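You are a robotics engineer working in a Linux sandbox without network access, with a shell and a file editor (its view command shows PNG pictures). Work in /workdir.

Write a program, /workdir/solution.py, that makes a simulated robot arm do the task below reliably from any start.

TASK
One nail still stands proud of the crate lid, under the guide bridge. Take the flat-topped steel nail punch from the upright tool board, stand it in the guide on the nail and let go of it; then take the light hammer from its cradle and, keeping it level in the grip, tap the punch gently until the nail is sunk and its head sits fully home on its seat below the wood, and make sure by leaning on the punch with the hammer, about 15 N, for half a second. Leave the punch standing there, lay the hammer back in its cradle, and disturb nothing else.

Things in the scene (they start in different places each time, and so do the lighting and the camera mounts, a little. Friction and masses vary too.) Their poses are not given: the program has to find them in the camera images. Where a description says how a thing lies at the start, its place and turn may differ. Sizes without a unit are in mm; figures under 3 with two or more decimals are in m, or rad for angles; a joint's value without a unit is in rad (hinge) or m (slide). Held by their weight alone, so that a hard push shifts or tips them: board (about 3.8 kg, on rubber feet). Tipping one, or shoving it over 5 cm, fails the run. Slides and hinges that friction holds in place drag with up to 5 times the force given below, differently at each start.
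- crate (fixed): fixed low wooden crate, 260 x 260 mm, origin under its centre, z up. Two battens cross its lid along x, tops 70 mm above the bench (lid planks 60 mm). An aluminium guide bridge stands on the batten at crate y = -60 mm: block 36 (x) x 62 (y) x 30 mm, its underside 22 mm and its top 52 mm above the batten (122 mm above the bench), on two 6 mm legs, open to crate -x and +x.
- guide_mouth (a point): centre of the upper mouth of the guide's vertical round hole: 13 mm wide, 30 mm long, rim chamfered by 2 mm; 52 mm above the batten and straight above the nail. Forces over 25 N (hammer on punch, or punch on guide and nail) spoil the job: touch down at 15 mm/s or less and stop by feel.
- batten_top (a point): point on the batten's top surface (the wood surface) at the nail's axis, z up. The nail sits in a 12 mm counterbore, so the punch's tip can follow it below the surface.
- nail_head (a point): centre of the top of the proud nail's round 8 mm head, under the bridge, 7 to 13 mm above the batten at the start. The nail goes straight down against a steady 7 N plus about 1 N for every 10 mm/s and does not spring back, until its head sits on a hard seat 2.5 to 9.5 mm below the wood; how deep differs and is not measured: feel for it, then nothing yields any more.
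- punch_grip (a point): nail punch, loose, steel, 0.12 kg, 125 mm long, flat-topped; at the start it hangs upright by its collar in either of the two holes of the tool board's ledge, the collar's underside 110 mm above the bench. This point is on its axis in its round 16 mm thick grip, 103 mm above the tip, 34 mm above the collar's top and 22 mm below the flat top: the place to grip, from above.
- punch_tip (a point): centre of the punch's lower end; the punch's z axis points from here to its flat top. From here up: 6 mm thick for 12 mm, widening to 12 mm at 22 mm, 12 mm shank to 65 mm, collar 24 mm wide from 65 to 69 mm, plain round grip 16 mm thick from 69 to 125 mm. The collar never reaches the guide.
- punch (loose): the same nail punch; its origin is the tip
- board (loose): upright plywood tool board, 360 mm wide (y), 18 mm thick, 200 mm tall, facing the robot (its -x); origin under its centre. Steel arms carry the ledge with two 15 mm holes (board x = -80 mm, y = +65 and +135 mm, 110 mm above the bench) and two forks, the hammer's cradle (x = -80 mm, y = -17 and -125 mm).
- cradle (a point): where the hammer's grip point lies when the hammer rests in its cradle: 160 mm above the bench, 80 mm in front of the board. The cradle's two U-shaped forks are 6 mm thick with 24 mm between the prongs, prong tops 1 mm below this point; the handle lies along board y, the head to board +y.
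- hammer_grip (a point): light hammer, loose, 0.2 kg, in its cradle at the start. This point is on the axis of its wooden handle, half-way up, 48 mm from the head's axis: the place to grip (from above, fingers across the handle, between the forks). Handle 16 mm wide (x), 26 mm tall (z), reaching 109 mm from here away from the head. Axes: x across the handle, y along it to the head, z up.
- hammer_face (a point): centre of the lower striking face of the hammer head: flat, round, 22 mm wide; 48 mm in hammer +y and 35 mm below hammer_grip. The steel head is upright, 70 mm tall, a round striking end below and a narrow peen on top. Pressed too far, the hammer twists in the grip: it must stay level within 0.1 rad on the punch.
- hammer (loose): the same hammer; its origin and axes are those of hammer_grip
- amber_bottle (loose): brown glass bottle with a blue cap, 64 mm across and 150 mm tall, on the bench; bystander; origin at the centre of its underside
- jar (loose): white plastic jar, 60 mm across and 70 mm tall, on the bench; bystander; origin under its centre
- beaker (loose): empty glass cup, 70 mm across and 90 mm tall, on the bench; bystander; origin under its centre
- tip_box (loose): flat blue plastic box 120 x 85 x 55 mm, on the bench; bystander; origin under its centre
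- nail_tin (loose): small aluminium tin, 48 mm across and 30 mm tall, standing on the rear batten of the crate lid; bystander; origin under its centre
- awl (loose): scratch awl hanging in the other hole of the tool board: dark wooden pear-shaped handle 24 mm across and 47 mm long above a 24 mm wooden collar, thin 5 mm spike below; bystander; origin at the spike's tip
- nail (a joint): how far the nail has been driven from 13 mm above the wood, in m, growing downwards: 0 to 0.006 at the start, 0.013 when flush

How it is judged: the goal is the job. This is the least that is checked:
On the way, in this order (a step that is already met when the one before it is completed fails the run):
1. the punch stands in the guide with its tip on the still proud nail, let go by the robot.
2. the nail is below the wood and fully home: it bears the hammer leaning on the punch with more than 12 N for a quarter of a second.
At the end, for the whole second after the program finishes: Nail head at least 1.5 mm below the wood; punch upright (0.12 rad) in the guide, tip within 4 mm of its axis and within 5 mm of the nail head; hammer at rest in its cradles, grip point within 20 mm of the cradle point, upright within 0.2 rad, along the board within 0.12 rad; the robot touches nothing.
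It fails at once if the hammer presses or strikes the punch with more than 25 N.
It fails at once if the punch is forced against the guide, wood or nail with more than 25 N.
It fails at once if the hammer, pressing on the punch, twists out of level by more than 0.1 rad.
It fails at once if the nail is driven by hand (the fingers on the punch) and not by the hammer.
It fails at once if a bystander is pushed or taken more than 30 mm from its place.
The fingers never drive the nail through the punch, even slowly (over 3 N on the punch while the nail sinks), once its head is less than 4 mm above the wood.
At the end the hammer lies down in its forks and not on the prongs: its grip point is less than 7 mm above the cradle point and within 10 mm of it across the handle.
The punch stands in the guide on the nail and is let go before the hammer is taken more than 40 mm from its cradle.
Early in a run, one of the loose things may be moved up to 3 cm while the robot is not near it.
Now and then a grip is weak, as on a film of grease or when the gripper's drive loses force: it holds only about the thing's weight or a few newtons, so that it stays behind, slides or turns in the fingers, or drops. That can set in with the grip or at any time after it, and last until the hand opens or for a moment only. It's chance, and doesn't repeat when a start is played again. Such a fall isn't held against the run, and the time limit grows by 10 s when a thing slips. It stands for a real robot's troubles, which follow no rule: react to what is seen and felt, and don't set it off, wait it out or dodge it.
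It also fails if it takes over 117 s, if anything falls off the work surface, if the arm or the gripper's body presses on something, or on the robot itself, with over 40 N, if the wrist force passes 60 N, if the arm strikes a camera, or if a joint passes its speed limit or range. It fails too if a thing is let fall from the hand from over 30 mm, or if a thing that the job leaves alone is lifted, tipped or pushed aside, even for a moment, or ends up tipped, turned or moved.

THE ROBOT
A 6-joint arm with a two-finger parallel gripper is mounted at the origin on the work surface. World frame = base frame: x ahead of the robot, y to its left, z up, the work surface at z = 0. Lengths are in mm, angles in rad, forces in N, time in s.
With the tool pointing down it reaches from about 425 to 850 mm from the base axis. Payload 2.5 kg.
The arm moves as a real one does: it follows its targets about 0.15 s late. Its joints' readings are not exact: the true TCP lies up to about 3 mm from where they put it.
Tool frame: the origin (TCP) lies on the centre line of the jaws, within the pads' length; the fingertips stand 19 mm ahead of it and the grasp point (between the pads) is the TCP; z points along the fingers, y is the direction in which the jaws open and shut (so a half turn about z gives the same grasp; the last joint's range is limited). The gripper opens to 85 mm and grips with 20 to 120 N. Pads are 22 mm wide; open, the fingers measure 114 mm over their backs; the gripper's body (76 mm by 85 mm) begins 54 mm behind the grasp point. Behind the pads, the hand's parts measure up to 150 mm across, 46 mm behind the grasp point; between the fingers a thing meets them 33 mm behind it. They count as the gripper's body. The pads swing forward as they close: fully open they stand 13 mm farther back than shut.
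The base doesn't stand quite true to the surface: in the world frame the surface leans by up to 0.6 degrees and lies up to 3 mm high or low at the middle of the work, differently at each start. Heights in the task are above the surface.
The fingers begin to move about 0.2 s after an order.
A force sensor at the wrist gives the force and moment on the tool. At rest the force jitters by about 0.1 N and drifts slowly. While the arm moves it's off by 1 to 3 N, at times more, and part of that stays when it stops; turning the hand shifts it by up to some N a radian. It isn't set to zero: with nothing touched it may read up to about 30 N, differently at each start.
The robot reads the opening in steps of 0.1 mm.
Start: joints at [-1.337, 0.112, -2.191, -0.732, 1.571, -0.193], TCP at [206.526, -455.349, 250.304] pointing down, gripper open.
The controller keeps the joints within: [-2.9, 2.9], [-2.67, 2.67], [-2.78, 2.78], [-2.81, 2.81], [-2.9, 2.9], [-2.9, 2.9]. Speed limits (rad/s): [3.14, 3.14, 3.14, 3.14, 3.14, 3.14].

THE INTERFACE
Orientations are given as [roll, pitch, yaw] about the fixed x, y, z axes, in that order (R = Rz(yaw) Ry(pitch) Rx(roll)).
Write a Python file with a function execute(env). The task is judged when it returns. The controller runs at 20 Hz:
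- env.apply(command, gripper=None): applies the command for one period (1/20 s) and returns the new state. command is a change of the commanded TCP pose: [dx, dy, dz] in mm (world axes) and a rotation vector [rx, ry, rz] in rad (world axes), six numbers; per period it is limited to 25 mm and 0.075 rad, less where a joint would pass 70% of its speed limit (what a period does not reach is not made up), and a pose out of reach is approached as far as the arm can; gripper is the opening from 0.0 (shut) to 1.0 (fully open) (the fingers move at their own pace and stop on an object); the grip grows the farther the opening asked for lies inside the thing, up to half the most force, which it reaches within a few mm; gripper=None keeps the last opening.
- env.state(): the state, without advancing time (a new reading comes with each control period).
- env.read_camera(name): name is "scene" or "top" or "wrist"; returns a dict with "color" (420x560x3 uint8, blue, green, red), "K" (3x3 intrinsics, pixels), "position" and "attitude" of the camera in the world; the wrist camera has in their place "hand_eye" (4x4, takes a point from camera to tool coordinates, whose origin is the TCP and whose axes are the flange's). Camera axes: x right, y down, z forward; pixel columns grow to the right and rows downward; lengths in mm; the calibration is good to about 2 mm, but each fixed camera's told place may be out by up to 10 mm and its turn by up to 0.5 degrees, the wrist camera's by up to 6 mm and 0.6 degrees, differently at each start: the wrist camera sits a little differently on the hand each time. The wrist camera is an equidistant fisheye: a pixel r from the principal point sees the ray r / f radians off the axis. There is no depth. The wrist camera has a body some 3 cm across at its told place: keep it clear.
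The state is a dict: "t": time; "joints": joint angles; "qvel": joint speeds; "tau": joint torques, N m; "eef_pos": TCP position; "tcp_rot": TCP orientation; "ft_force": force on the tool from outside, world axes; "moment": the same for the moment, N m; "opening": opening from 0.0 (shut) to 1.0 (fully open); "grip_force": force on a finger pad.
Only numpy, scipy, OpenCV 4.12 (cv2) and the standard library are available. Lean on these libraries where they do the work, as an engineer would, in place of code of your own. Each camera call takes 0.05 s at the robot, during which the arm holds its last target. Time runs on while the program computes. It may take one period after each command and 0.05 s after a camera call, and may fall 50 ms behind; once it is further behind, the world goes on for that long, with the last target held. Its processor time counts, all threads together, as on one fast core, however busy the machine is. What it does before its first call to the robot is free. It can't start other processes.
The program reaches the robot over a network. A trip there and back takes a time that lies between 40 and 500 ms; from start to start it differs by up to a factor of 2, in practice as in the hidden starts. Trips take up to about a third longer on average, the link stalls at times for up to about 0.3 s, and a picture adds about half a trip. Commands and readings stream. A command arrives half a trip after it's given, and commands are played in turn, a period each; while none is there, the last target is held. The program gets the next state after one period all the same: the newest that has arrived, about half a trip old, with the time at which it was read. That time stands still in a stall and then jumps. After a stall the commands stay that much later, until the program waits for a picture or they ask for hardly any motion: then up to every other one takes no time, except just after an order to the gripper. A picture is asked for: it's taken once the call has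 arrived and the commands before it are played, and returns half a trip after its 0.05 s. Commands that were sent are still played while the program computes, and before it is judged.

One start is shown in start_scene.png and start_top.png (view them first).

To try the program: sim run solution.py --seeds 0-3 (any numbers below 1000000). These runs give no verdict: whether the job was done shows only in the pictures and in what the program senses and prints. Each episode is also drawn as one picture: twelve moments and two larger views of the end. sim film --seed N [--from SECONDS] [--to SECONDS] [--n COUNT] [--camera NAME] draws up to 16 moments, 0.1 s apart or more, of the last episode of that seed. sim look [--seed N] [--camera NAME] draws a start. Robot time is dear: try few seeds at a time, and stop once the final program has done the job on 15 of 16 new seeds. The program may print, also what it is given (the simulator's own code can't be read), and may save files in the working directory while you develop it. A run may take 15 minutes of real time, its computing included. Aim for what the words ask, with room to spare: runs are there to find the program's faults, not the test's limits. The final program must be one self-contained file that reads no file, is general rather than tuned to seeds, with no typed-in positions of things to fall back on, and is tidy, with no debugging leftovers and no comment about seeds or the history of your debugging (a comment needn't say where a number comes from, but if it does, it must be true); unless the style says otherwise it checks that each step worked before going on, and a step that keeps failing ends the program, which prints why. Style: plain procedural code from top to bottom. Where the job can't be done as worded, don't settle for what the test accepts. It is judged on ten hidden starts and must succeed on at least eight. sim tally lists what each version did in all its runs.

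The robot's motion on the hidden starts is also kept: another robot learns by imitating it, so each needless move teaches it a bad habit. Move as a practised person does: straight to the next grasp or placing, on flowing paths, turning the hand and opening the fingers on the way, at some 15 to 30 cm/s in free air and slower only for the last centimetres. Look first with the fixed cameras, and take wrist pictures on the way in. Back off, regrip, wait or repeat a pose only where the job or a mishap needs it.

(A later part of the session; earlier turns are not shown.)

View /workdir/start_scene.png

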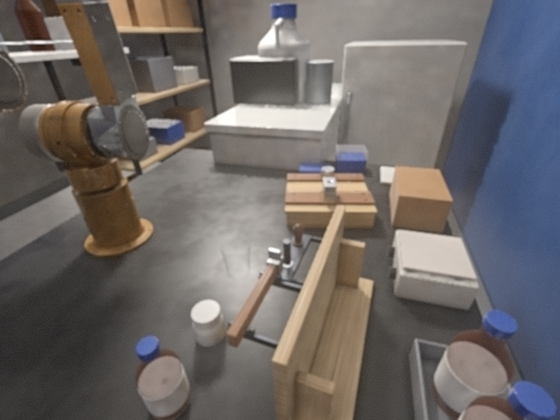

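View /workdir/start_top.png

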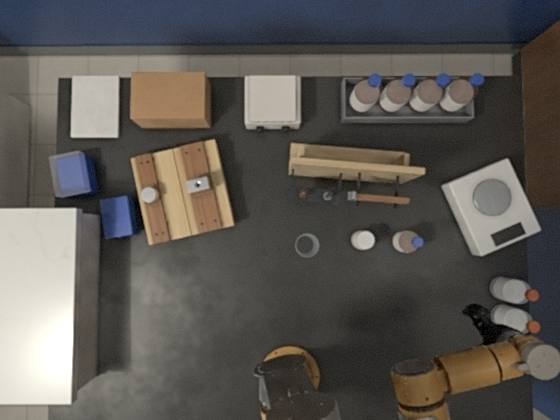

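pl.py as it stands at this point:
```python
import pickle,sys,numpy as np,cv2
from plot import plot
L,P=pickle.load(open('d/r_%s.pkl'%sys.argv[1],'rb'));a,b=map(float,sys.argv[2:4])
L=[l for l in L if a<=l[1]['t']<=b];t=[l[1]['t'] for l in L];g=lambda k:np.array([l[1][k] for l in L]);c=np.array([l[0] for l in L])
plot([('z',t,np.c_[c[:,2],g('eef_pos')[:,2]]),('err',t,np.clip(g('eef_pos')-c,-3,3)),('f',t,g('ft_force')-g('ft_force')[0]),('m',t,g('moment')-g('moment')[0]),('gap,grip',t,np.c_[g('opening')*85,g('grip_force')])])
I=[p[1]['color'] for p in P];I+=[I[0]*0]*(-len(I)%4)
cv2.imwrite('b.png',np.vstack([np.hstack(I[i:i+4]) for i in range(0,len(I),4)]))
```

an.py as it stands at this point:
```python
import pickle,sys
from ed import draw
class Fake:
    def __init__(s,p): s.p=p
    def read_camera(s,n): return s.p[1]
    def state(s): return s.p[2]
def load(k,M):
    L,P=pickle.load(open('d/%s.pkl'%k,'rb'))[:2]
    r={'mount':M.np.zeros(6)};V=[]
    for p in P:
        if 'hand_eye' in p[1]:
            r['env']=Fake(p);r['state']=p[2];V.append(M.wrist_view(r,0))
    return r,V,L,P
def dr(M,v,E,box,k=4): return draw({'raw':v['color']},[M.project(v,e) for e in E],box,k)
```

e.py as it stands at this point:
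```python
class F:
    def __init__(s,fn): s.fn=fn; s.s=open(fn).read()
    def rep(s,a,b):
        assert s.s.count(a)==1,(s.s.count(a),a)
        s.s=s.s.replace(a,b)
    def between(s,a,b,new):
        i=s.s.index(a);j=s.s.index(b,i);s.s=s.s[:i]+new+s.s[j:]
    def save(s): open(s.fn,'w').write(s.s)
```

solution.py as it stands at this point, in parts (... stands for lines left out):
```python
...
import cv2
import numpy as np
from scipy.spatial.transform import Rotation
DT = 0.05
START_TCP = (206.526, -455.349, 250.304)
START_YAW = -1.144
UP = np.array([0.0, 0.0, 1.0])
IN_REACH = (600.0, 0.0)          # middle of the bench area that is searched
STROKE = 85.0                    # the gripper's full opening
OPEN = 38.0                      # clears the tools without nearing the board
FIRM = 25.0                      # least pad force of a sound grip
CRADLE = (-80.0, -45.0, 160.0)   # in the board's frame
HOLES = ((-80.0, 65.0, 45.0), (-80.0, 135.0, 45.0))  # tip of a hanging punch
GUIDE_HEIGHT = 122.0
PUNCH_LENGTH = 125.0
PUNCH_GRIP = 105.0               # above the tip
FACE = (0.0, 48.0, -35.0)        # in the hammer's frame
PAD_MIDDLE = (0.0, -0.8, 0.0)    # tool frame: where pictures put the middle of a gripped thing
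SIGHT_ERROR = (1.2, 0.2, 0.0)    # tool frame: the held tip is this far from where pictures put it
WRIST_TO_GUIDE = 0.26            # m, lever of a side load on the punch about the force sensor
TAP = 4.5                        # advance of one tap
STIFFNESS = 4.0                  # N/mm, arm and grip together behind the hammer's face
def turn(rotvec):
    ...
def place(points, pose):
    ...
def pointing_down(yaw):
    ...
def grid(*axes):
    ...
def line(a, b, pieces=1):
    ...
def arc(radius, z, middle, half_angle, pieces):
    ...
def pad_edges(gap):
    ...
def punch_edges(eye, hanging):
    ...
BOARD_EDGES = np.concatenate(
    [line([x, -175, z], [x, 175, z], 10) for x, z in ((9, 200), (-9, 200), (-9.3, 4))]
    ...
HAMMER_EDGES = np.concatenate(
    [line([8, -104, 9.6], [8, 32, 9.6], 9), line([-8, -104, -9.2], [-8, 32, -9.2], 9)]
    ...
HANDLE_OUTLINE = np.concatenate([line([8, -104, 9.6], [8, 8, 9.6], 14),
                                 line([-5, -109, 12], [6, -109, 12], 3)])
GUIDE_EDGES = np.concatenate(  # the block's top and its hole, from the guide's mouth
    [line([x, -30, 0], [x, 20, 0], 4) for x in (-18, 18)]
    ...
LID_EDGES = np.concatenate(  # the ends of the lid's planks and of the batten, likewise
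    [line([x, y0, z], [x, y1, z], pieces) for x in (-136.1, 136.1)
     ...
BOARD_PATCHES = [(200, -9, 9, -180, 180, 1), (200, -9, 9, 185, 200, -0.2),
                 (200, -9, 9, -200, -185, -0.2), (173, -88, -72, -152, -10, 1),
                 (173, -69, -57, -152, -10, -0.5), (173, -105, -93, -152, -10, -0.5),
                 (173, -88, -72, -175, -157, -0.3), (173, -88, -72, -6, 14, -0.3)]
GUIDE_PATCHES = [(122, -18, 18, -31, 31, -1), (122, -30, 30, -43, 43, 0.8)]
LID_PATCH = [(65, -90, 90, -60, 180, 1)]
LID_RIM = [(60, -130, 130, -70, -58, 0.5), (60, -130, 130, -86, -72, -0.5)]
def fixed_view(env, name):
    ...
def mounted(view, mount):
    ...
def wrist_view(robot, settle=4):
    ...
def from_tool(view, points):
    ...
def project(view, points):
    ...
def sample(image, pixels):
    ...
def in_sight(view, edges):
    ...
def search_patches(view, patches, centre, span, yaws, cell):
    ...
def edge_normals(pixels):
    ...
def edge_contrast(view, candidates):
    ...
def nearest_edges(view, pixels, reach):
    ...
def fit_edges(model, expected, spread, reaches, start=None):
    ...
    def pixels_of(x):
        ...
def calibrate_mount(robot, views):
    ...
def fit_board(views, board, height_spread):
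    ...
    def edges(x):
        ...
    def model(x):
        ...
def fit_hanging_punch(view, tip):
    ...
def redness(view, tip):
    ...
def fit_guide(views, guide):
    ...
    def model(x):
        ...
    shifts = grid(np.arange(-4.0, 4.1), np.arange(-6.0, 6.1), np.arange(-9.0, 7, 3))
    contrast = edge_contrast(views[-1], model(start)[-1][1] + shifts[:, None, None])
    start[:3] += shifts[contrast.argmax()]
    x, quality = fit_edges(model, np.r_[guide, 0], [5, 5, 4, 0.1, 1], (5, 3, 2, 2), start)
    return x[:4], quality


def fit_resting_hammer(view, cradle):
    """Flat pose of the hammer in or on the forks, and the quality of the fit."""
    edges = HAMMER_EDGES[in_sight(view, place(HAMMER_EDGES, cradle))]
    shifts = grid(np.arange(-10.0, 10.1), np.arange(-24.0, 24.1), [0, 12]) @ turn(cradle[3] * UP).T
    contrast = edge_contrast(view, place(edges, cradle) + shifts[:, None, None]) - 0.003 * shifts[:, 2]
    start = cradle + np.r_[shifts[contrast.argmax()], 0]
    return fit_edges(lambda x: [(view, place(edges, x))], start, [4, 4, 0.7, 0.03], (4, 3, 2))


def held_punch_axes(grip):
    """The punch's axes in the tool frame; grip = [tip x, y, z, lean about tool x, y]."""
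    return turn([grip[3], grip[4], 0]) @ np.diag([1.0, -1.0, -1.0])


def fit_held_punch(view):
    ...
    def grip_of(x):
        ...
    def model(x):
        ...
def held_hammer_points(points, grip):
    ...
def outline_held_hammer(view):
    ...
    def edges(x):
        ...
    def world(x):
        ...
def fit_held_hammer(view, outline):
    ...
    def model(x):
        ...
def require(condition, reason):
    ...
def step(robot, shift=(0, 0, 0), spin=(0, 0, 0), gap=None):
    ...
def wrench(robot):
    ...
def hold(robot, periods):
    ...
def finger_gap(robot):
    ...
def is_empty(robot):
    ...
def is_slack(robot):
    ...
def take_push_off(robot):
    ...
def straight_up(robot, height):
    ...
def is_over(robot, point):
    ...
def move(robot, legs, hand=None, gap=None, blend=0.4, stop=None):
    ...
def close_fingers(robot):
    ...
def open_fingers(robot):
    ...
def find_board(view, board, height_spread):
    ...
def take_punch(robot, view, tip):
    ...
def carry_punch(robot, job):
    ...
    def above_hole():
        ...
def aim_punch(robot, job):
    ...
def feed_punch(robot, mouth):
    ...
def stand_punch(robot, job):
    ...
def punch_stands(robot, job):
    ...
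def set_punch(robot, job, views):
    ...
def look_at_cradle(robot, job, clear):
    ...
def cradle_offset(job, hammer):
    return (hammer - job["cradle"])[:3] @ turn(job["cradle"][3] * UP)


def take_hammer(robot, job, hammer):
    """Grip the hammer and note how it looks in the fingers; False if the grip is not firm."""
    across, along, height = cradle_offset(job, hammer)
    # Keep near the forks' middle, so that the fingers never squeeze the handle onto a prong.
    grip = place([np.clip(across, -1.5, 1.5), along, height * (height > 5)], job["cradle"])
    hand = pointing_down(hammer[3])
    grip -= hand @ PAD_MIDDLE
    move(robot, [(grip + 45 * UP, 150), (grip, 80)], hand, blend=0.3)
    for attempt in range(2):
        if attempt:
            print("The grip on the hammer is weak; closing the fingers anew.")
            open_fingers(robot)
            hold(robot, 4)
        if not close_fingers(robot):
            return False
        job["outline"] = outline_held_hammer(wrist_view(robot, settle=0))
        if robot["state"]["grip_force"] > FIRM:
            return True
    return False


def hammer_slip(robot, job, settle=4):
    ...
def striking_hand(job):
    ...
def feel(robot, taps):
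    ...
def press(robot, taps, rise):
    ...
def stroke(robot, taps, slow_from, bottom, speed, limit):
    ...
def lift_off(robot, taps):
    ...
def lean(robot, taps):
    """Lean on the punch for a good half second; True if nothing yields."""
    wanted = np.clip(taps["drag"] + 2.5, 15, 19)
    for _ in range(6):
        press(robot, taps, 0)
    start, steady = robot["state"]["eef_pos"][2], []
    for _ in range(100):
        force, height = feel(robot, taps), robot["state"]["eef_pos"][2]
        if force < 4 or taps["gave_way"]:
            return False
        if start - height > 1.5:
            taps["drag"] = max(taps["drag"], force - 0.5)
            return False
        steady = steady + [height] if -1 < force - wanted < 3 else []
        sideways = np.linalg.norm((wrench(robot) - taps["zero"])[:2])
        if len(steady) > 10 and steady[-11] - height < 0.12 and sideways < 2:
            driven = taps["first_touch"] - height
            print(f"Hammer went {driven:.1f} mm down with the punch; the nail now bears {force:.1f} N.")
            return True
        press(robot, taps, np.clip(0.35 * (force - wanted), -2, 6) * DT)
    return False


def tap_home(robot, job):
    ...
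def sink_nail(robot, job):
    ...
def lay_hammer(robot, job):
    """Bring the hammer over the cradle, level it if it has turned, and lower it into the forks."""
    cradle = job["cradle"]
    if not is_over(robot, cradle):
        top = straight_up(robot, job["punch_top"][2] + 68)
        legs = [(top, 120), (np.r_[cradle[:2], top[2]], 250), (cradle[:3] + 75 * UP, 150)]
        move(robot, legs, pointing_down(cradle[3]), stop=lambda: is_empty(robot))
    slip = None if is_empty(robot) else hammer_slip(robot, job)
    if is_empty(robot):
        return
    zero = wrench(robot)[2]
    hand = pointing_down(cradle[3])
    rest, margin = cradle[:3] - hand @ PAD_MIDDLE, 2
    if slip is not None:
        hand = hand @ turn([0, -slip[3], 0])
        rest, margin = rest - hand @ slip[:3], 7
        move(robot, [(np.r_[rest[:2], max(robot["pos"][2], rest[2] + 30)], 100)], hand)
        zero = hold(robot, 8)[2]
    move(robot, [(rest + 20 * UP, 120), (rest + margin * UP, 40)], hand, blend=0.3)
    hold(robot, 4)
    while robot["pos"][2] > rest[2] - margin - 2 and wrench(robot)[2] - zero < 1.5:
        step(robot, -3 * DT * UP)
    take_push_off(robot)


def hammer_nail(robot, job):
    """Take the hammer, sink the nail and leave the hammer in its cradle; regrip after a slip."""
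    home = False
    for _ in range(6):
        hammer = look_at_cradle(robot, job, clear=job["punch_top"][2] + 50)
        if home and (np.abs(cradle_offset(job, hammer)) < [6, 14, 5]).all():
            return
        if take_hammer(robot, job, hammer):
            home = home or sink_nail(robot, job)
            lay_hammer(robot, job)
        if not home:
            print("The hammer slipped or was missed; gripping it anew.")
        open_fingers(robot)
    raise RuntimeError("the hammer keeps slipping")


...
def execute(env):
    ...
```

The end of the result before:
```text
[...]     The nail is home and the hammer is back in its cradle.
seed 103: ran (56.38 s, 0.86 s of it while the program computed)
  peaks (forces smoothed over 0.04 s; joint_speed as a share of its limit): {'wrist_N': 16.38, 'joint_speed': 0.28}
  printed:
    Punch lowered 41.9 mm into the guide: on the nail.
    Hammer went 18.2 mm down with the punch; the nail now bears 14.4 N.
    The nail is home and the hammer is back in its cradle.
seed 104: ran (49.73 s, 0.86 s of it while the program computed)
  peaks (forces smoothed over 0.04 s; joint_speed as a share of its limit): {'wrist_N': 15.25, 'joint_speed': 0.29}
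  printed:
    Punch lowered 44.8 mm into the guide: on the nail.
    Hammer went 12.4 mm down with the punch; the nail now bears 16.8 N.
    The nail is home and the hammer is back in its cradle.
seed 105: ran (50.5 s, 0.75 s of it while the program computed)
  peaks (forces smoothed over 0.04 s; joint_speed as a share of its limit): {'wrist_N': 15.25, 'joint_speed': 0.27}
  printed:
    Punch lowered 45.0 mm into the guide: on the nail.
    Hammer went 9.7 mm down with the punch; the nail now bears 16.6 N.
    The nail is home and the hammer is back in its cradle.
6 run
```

```bash
cd /workdir; sim film --seed 100 --from 39.5 --to 43.35 --n 12 --camera wrist; sim film --seed 100 --from 39.5 --to 43.35 --n 12 --camera scene; ls -t pics | head -9
```

```text
picture: /workdir/pics/part_0_100.png
picture: /workdir/pics/part_1_100.png
part_1_100.png
part_0_100.png
film_43_105.png
film_43_104.png
film_43_103.png
film_43_102.png
film_43_101.png
film_43_100.png
film_37_19.png
```

View /workdir/pics/part_0_100.png

View /workdir/pics/part_1_100.png

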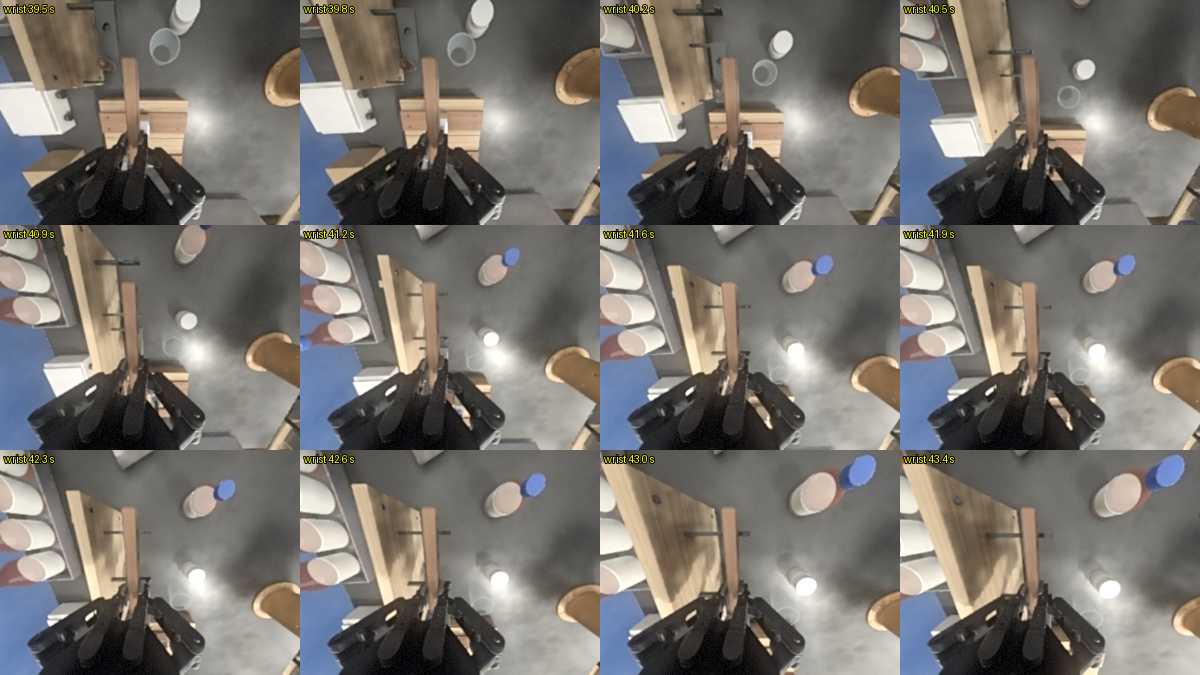

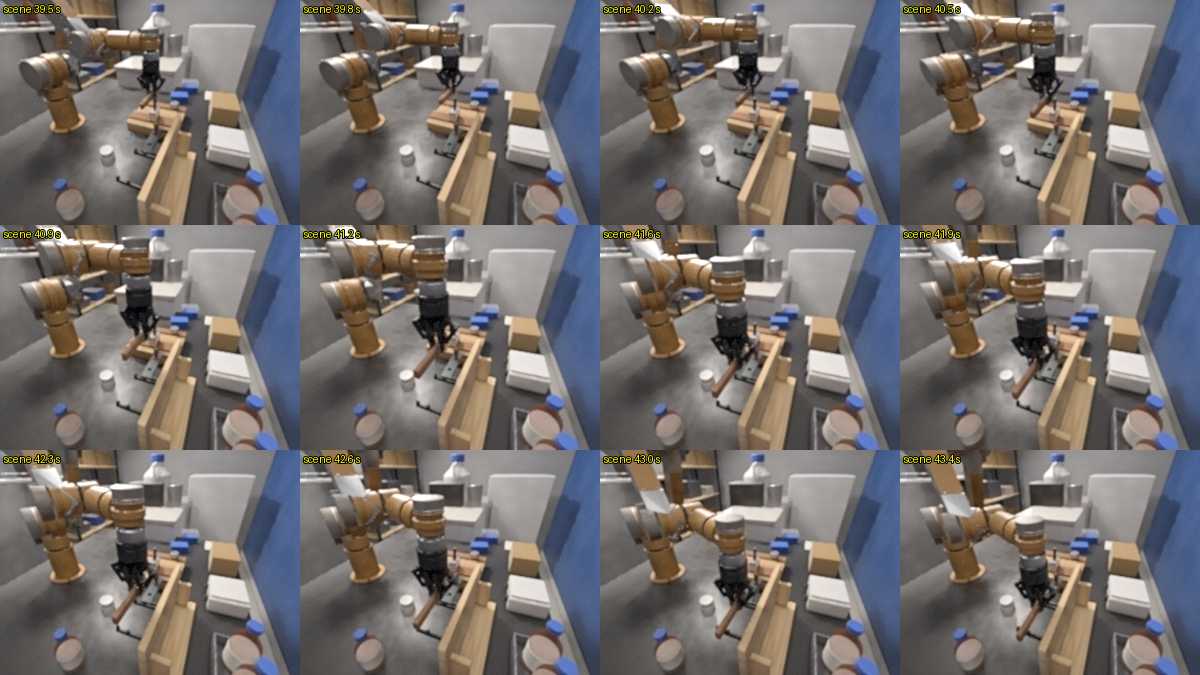

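```bash
cd /workdir; cat p1.py p2.py wrap.py > dev.py; sim run dev.py --seeds 100 | grep -v tap
```

```text
seed 100: ran (57.77 s, 0.74 s of it while the program computed)
  peaks (forces smoothed over 0.04 s; joint_speed as a share of its limit): {'wrist_N': 15.81, 'joint_speed': 0.28}
  printed:
      board [ 634.276 -193.925   -6.587   -0.049] 0.8141004853778415 [2.349 0.755 4.118 0.006 0.002 0.002]
      hanging [ 555.977 -122.692   38.51 ] 0.6568636269796462
      guide [501.587 110.734 117.195  -0.053] grip [  1.473  -0.655 105.251  -0.002   0.007] 0.7146799898147583
      guide [501.495 110.675 117.45   -0.054] grip [  1.402  -0.784 105.361  -0.001   0.007] 0.720185546875
      landed on the nail [ -0.015   0.026 -40.597] 19.4917
    Punch lowered 40.6 mm into the guide: on the nail.
      hammer [ 553.011 -231.95   155.054   -0.05 ] [0.314 2.951 1.351 0.002] 0.963956513188102 [ 634.923 -194.112   -6.297   -0.052]
      hgrip [0.184 0.014 1.637 0.02 ] 0.8195695351151859
    Hammer went 20.3 mm down with the punch; the nail now bears 14.1 N.
      lean 14.093144411008288 15.0 0.45216041608373025 216.91553432751456 48.475
      hgrip [0.27  0.012 1.309 0.004] 0.9135391151203829
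      laid [0.    0.    0.597]
      hammer [ 554.032 -234.077  154.339   -0.057] [ 1.728  0.476  0.431 -0.005] 0.9682632982730865 [ 634.511 -193.724   -6.092   -0.051]
    The nail is home and the hammer is back in its cradle.
    LOG 453525
seed 100 drawn, picture: /workdir/pics/film_44_100.png
1 run
```

```bash
cd /workdir; python3 -c "
import cv2,numpy as np
a=cv2.imread('pics/film_43_100.png');b=cv2.imread('pics/film_44_100.png')
z=lambda I:cv2.resize(I[675+60:675+400,100:420],None,fx=3,fy=3,interpolation=cv2.INTER_CUBIC)
cv2.imwrite('a.png',np.hstack([z(a),z(b)]))"; python3 pl.py 453525 19 58;  cp a.png a1.png; python3 -c "
import cv2,numpy as np
a=cv2.imread('pics/film_43_100.png');b=cv2.imread('pics/film_44_100.png')
z=lambda I:cv2.resize(I[675+60:675+400,100:420],None,fx=3,fy=3,interpolation=cv2.INTER_CUBIC)
cv2.imwrite('a.png',np.hstack([z(a),z(b)]))"
```

View /workdir/pics/film_43_100.png

View /workdir/a.png

View /workdir/a1.png

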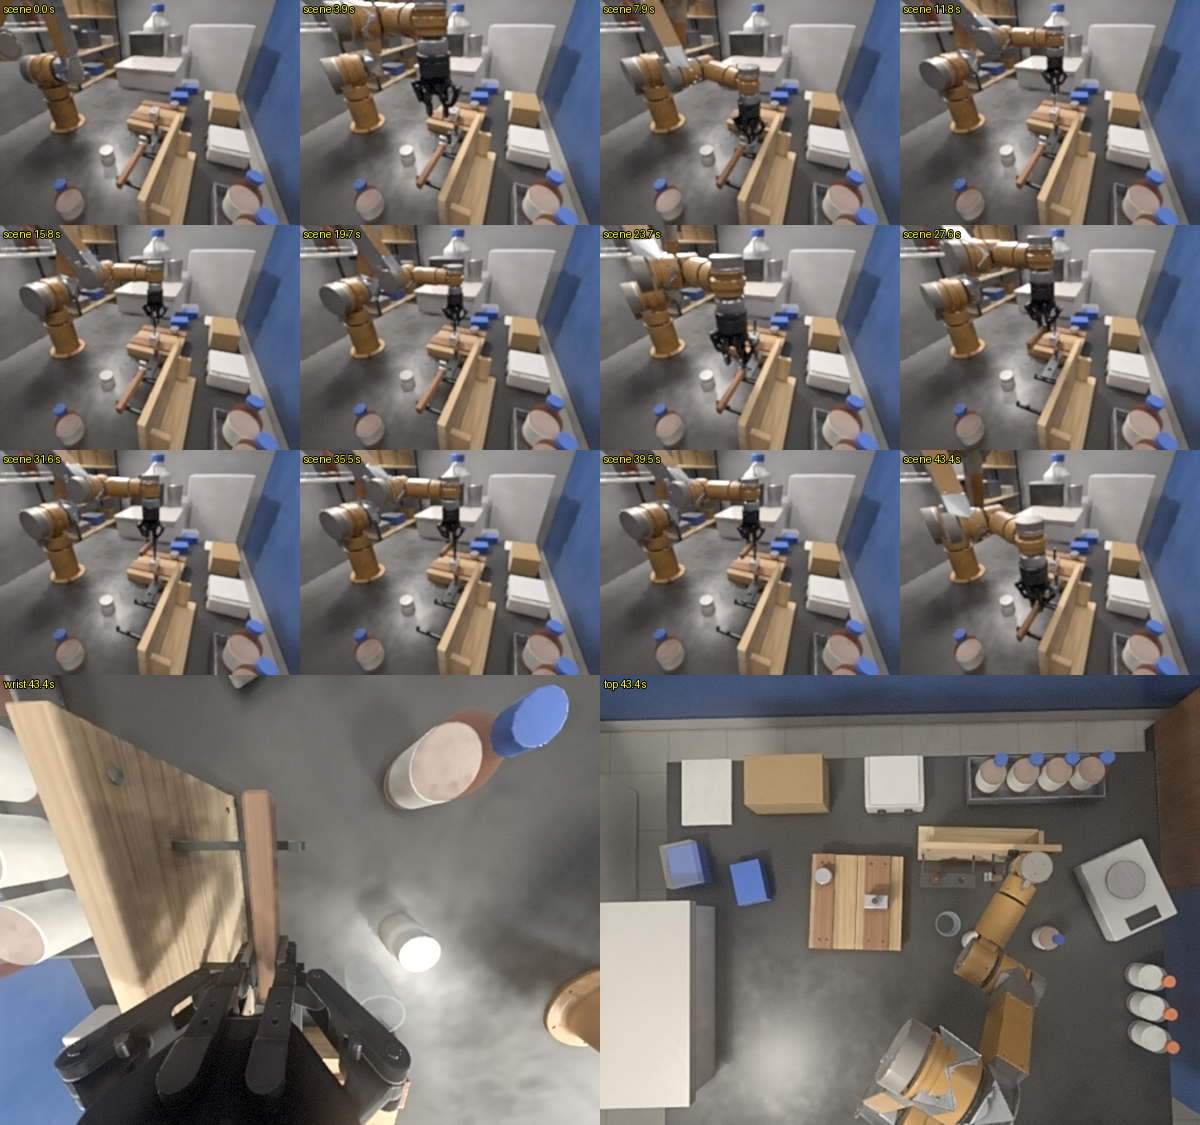

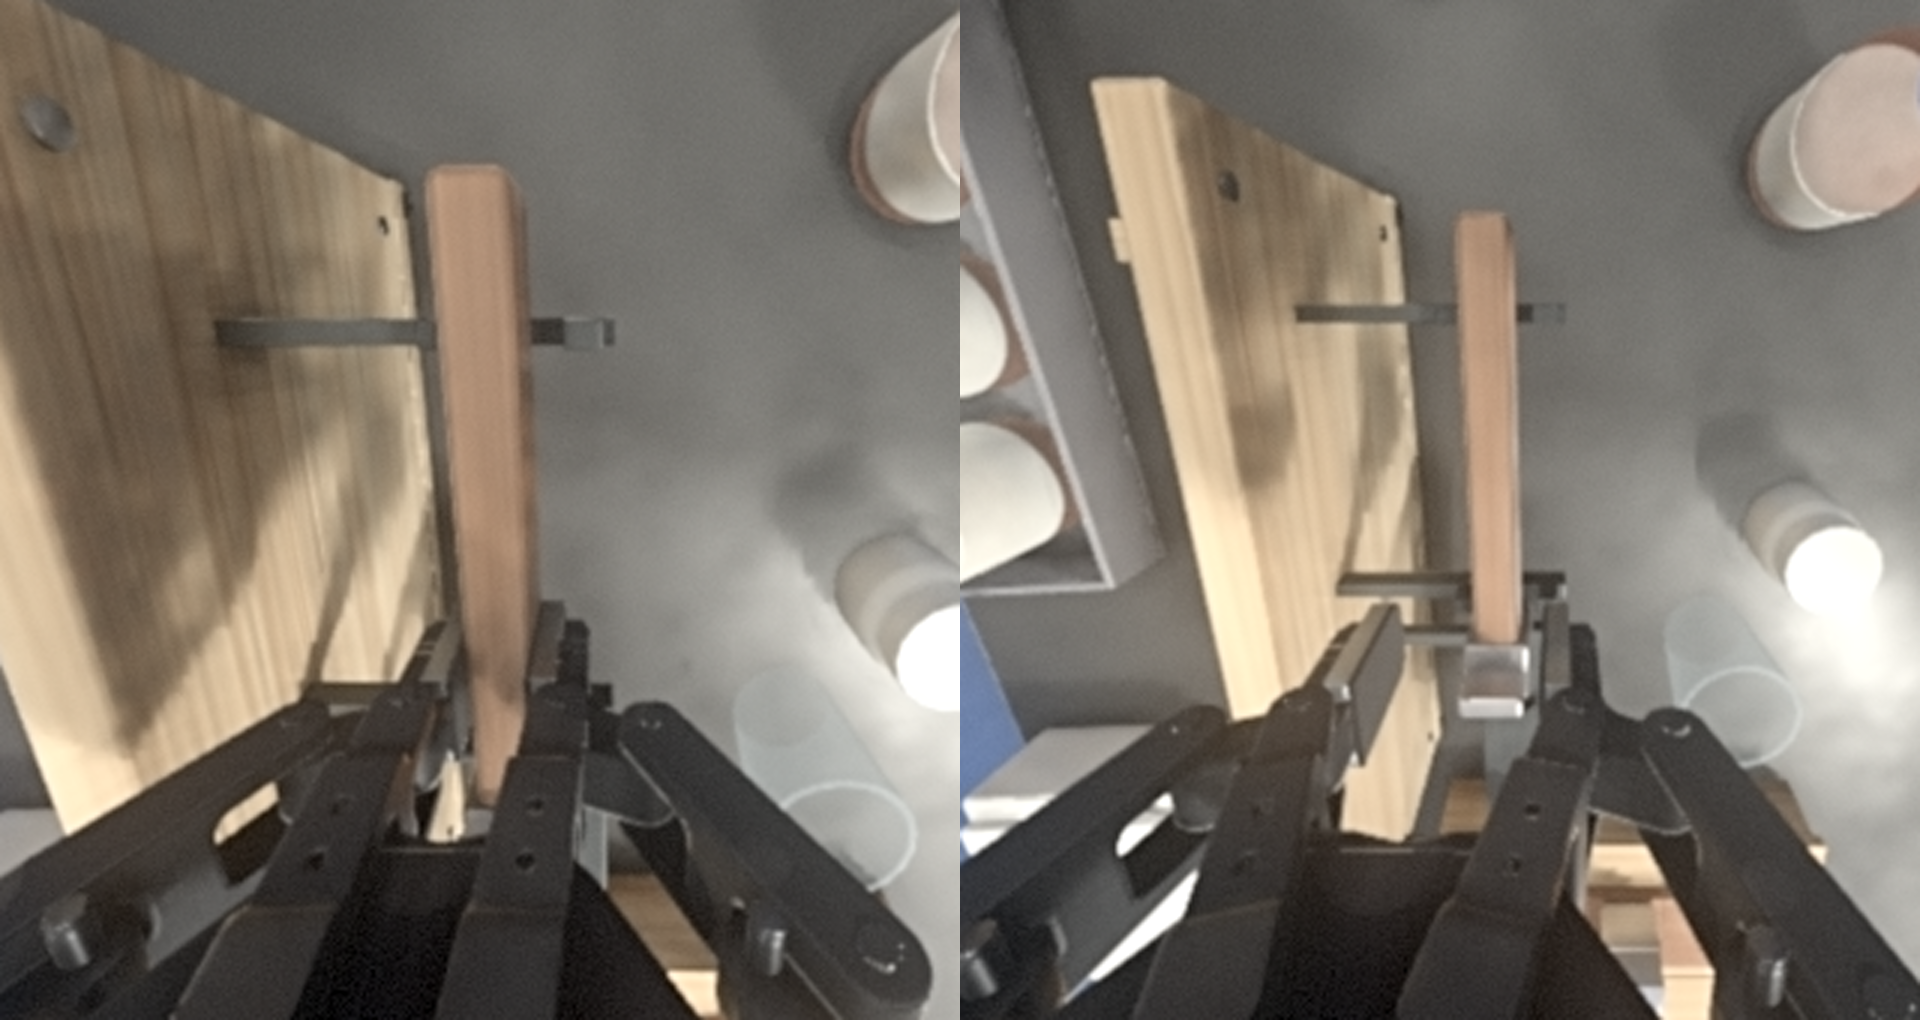

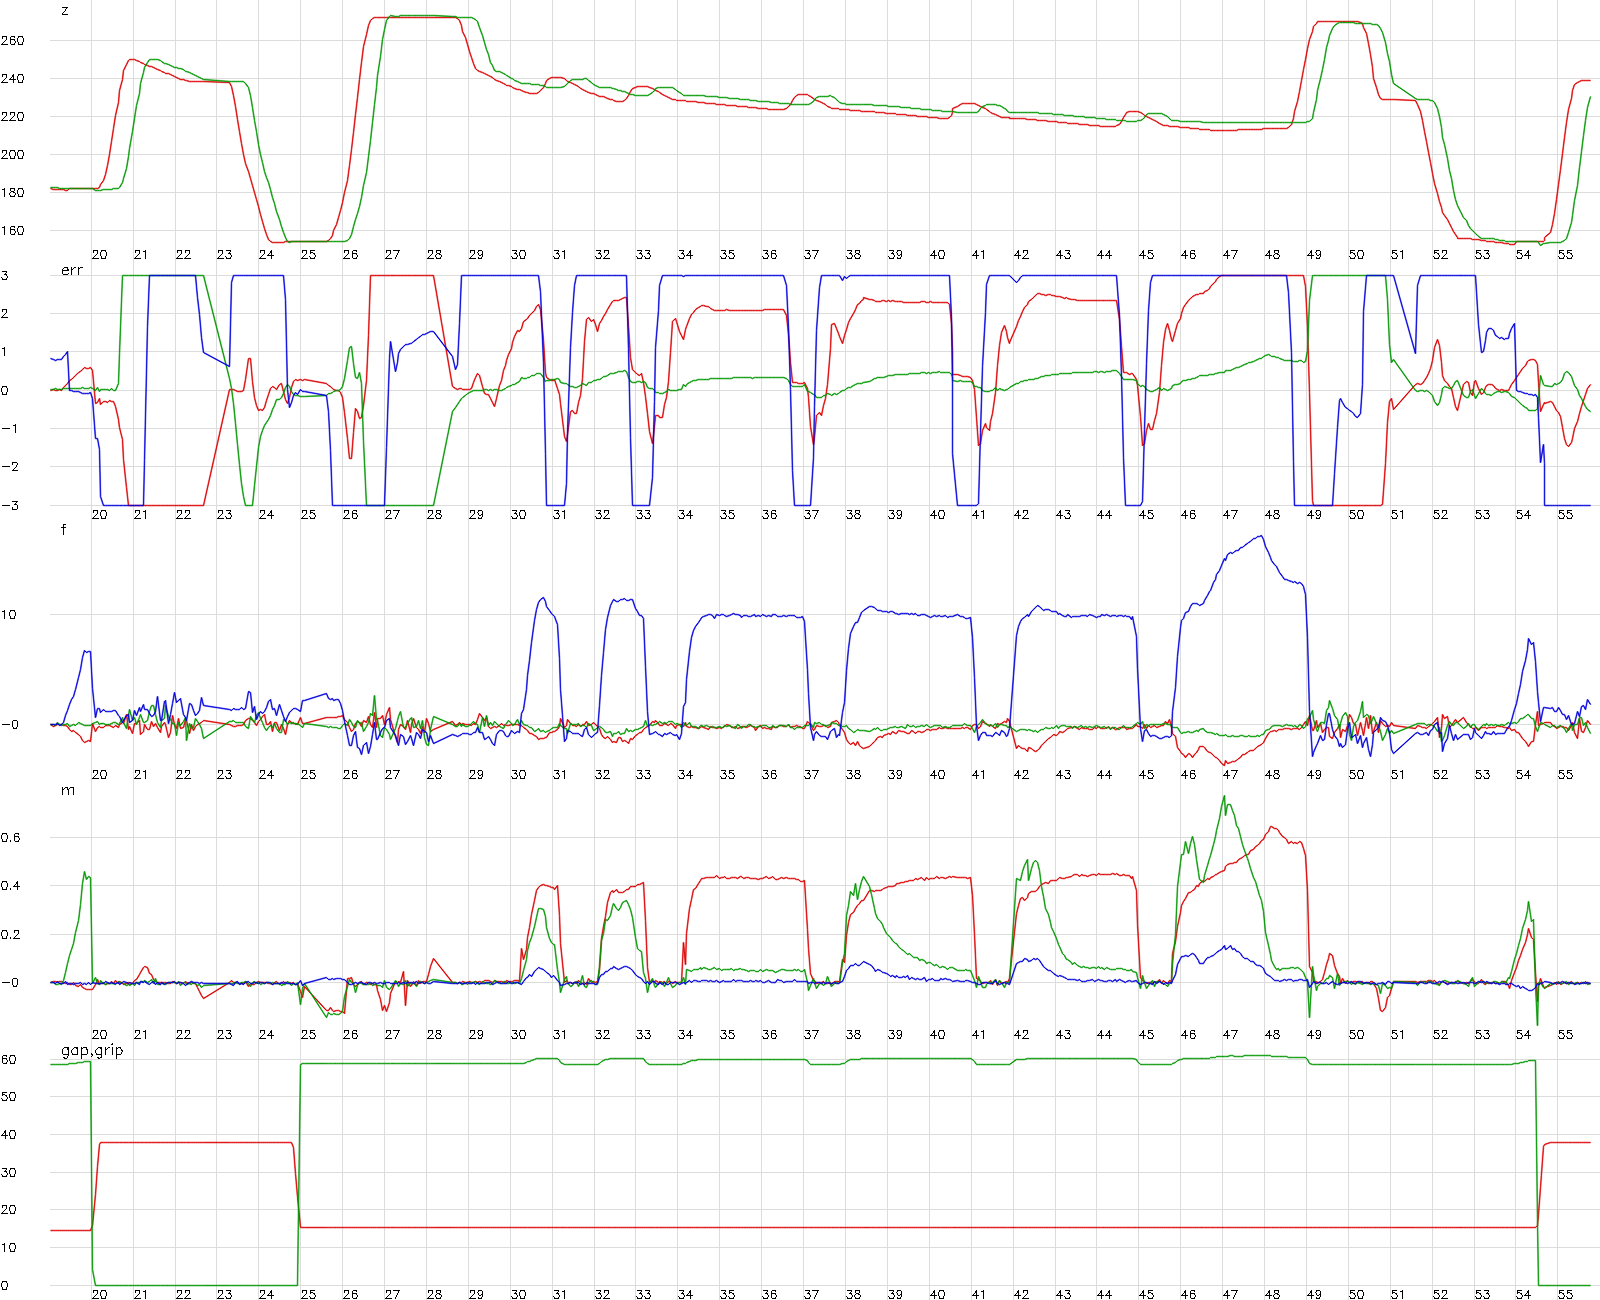

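```bash
cd /workdir; cat p1.py p2.py > m.py; cat > t13.py <<'E'
from an import *
import m as M,glob
from m import *
np.set_printoptions(precision=2,suppress=True,linewidth=200)
for f in sorted(glob.glob('d/r_*')):
    r,V,L,P=load(f[2:-4],M);calibrate_mount(r,V[:2]);calibrate_mount(r,V[:3]);V=[mounted(v,r['mount']) for v in V]
    yaw=np.arctan2(*V[1]['hand'][1::-1,0])+np.pi/2
    b=find_board(V[1],np.r_[place([80,0,0],np.r_[V[1]['tcp'][:2],0,yaw]),yaw],4);b,q=fit_board(V[1:3],b,4);out=[]
    for v in V[3:]:
        if np.hypot(*(v['tcp']-place(CRADLE,b))[:2])>15: continue
        if v['gap']>30:
            x=find_board(v,b,.2);cr=np.r_[place(CRADLE,x),x[3]];edges=HAMMER_EDGES[in_sight(v,place(HAMMER_EDGES,cr))];R=[]
            for h in (0,12):
                sh=grid(np.arange(-10.0,10.1),np.arange(-24.0,24.1),[h])@turn(cr[3]*UP).T;c=edge_contrast(v,place(edges,cr)+sh[:,None,None])
                R.append((c.max()-.003*h,fit_edges(lambda x:[(v,place(edges,x))],cr+np.r_[sh[c.argmax()],0],[4,4,.7,.03],(4,3,2))[1]))
            out.append('dc %.2f q %.2f/%.2f|'%(R[1][0]-R[0][0],R[0][1],R[1][1]))
        elif 15<v['gap']<17 and v['tcp'][2]<170:
            out.append('ref %s|'%(outline_held_hammer(v)-HANDLE_OUTLINE).mean((0,1))[:2])
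    print(f[4:10],*out)
E
python3 t13.py
```

```text
407160 dc -0.05 q 0.95/0.91| ref [0.17 0.94]| dc -0.06 q 0.77/0.82|
419136 dc -0.07 q 0.72/0.71| ref [-0.83  0.15]| dc -0.08 q 0.68/0.74|
426650 dc -0.04 q 0.95/0.98| dc -0.04 q 0.95/0.99|
426669 dc -0.03 q 0.73/0.78| ref [ 0.11 -0.87]| dc -0.08 q 0.76/0.81| ref [-0.02 -0.12]| dc -0.04 q 0.78/0.85|
428496 dc -0.06 q 0.95/0.85| ref [ 0.72 -0.11]| dc -0.06 q 0.98/0.76|
429280 dc -0.08 q 0.91/0.93| ref [ 0.21 -0.14]| dc -0.06 q 0.90/0.84| ref [ 0.11 -0.09]| dc -0.08 q 0.97/0.84|
429532 dc -0.04 q 1.00/0.91| dc -0.07 q 1.00/0.99| dc -0.10 q 0.98/0.85|
429948 dc -0.03 q 0.82/0.82| dc -0.05 q 0.90/0.95|
430496 dc -0.03 q 0.91/1.00| ref [1.02 0.  ]| dc -0.02 q 0.95/0.95| ref [ 1.21 -0.07]| dc -0.01 q 1.00/1.00| ref [1.25 0.04]| dc -0.04 q 1.00/0.99| ref [1.21 0.25]| dc -0.01 q 0.91/0.99|
432045 dc -0.06 q 0.95/0.91| dc -0.04 q 0.77/0.82|
440851 dc -0.03 q 0.99/1.00| ref [-0.33  1.17]| dc -0.00 q 0.97/1.00|
444038 dc -0.04 q 0.91/0.82| ref [ 0.96 -1.98]| dc -0.06 q 0.91/0.82|
447688
452255 dc -0.07 q 0.95/0.93| ref [ 0.65 -1.37]| dc -0.03 q 0.15/0.16|
453525 dc 0.00 q 0.96/0.99| ref [ 1.   -0.54]| dc -0.04 q 0.97/0.93|
455640 dc -0.07 q 0.82/0.74| ref [-0.88  0.45]| dc -0.09 q 0.86/0.66| ref [-0.91  0.57]| dc -0.03 q 0.90/0.73|
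461037 dc -0.07 q 0.95/0.82| ref [ 0.09 -0.61]| dc -0.10 q 0.82/0.77| ref [-0.02  0.59]| dc -0.10 q 0.86/0.82|
463754 dc -0.02 q 0.64/0.88| ref [1.21 0.08]| dc -0.02 q 0.76/0.91|
465197 dc -0.02 q 1.00/1.00| ref [0.04 0.25]| dc -0.01 q 0.95/1.00|
```

```bash
cd /workdir; python3 - <<'E'
from e import F
f=F('p1.py')
f.between("def fit_resting_hammer","def held_punch_axes",'''def fit_resting_hammer(view, cradle):
    """Flat pose of the hammer in the forks, and the quality of the fit."""
    edges = HAMMER_EDGES[in_sight(view, place(HAMMER_EDGES, cradle))]
    shifts = grid(np.arange(-10, 10.1, 0.5), np.arange(-24.0, 24.1), [0]) @ turn(cradle[3] * UP).T
    contrast = edge_contrast(view, place(edges, cradle) + shifts[:, None, None])
    start = cradle + np.r_[shifts[contrast.argmax()], 0]
    return fit_edges(lambda x: [(view, place(edges, x))], start, [4, 4, 0.5, 0.03], (4, 3, 2))


''')
f.save()
f=F('p2.py')
f.rep('''    return (hammer - job["cradle"])[:3] @ turn(job["cradle"][3] * UP)''','''    """How far the hammer lies from the cradle point, across and along its handle."""
    return ((hammer - job["cradle"])[:3] @ turn(job["cradle"][3] * UP))[:2]''')
f.rep("across, along, height = cradle","across, along = cradle")
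f.rep("along, height * (height > 5)]","along, 0]")
f.rep("< [6, 14, 5]).all()","< [5.5, 14]).all()")
f.rep("    rest, margin = cradle[:3] - hand @ PAD_MIDDLE, 2\n","    rest = place([0, 2, 0], cradle) - hand @ PAD_MIDDLE  # leaves the head more room beside its fork\n    margin = 2\n")
f.rep('''    for _ in range(6):
        press(robot, taps, 0)
    start''','''    for _ in range(6):  # take back part of the stroke that was still under way
        press(robot, taps, 0.1)
    start''')
f.rep("steady[-11] - height < 0.12","abs(steady[-11] - height) < 0.15")
f.rep("if -1 < force - wanted < 3 else","if -1 < force - wanted < 2 else")
f.save()
E
cat p1.py p2.py | grep -v '#D$' > solution.py; sim run solution.py --seeds 200-207 | grep -v drawn
```

```text
seed 200: ran (57.55 s, 0.78 s of it while the program computed)
  peaks (forces smoothed over 0.04 s; joint_speed as a share of its limit): {'wrist_N': 14.5, 'joint_speed': 0.28}
  printed:
    The punch slipped or was missed; trying again.
    Punch lowered 44.9 mm into the guide: on the nail.
    Hammer went 12.4 mm down with the punch; the nail now bears 15.4 N.
    The nail is home and the hammer is back in its cradle.
seed 201: ran (63.28 s, 0.88 s of it while the program computed)
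  peaks (forces smoothed over 0.04 s; joint_speed as a share of its limit): {'wrist_N': 14.64, 'joint_speed': 0.27}
  printed:
    Punch lowered 45.4 mm into the guide: on the nail.
    Hammer went 18.2 mm down with the punch; the nail now bears 16.0 N.
    The nail is home and the hammer is back in its cradle.
seed 202: ran (52.42 s, 0.78 s of it while the program computed)
  peaks (forces smoothed over 0.04 s; joint_speed as a share of its limit): {'wrist_N': 13.57, 'joint_speed': 0.28}
  printed:
    Punch lowered 43.3 mm into the guide: on the nail.
    Hammer went 14.0 mm down with the punch; the nail now bears 15.0 N.
    The nail is home and the hammer is back in its cradle.
seed 203: ran (51.51 s, 0.77 s of it while the program computed)
  peaks (forces smoothed over 0.04 s; joint_speed as a share of its limit): {'wrist_N': 14.62, 'joint_speed': 0.31}
  printed:
    Punch lowered 44.0 mm into the guide: on the nail.
    Hammer went 14.8 mm down with the punch; the nail now bears 15.9 N.
    The nail is home and the hammer is back in its cradle.
seed 204: ran (56.03 s, 0.75 s of it while the program computed)
  peaks (forces smoothed over 0.04 s; joint_speed as a share of its limit): {'wrist_N': 13.51, 'joint_speed': 0.28}
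  printed:
    Punch lowered 44.8 mm into the guide: on the nail.
    Hammer went 18.6 mm down with the punch; the nail now bears 15.6 N.
    The nail is home and the hammer is back in its cradle.
seed 205: ran (52.28 s, 0.75 s of it while the program computed)
  peaks (forces smoothed over 0.04 s; joint_speed as a share of its limit): {'wrist_N': 15.33, 'joint_speed': 0.24}
  printed:
    Punch lowered 44.9 mm into the guide: on the nail.
    Hammer went 14.2 mm down with the punch; the nail now bears 16.2 N.
    The nail is home and the hammer is back in its cradle.
seed 206: ran (50.73 s, 0.78 s of it while the program computed)
  peaks (forces smoothed over 0.04 s; joint_speed as a share of its limit): {'wrist_N': 13.53, 'joint_speed': 0.26}
  printed:
    Punch lowered 41.0 mm into the guide: on the nail.
    Hammer went 13.4 mm down with the punch; the nail now bears 15.5 N.
    The nail is home and the hammer is back in its cradle.
seed 207: ran (52.61 s, 0.68 s of it while the program computed)
  peaks (forces smoothed over 0.04 s; joint_speed as a share of its limit): {'wrist_N': 14.94, 'joint_speed': 0.27}
  printed:
    Punch lowered 45.3 mm into the guide: on the nail.
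    Hammer went 9.6 mm down with the punch; the nail now bears 15.3 N.
    The nail is home and the hammer is back in its cradle.
8 run
```

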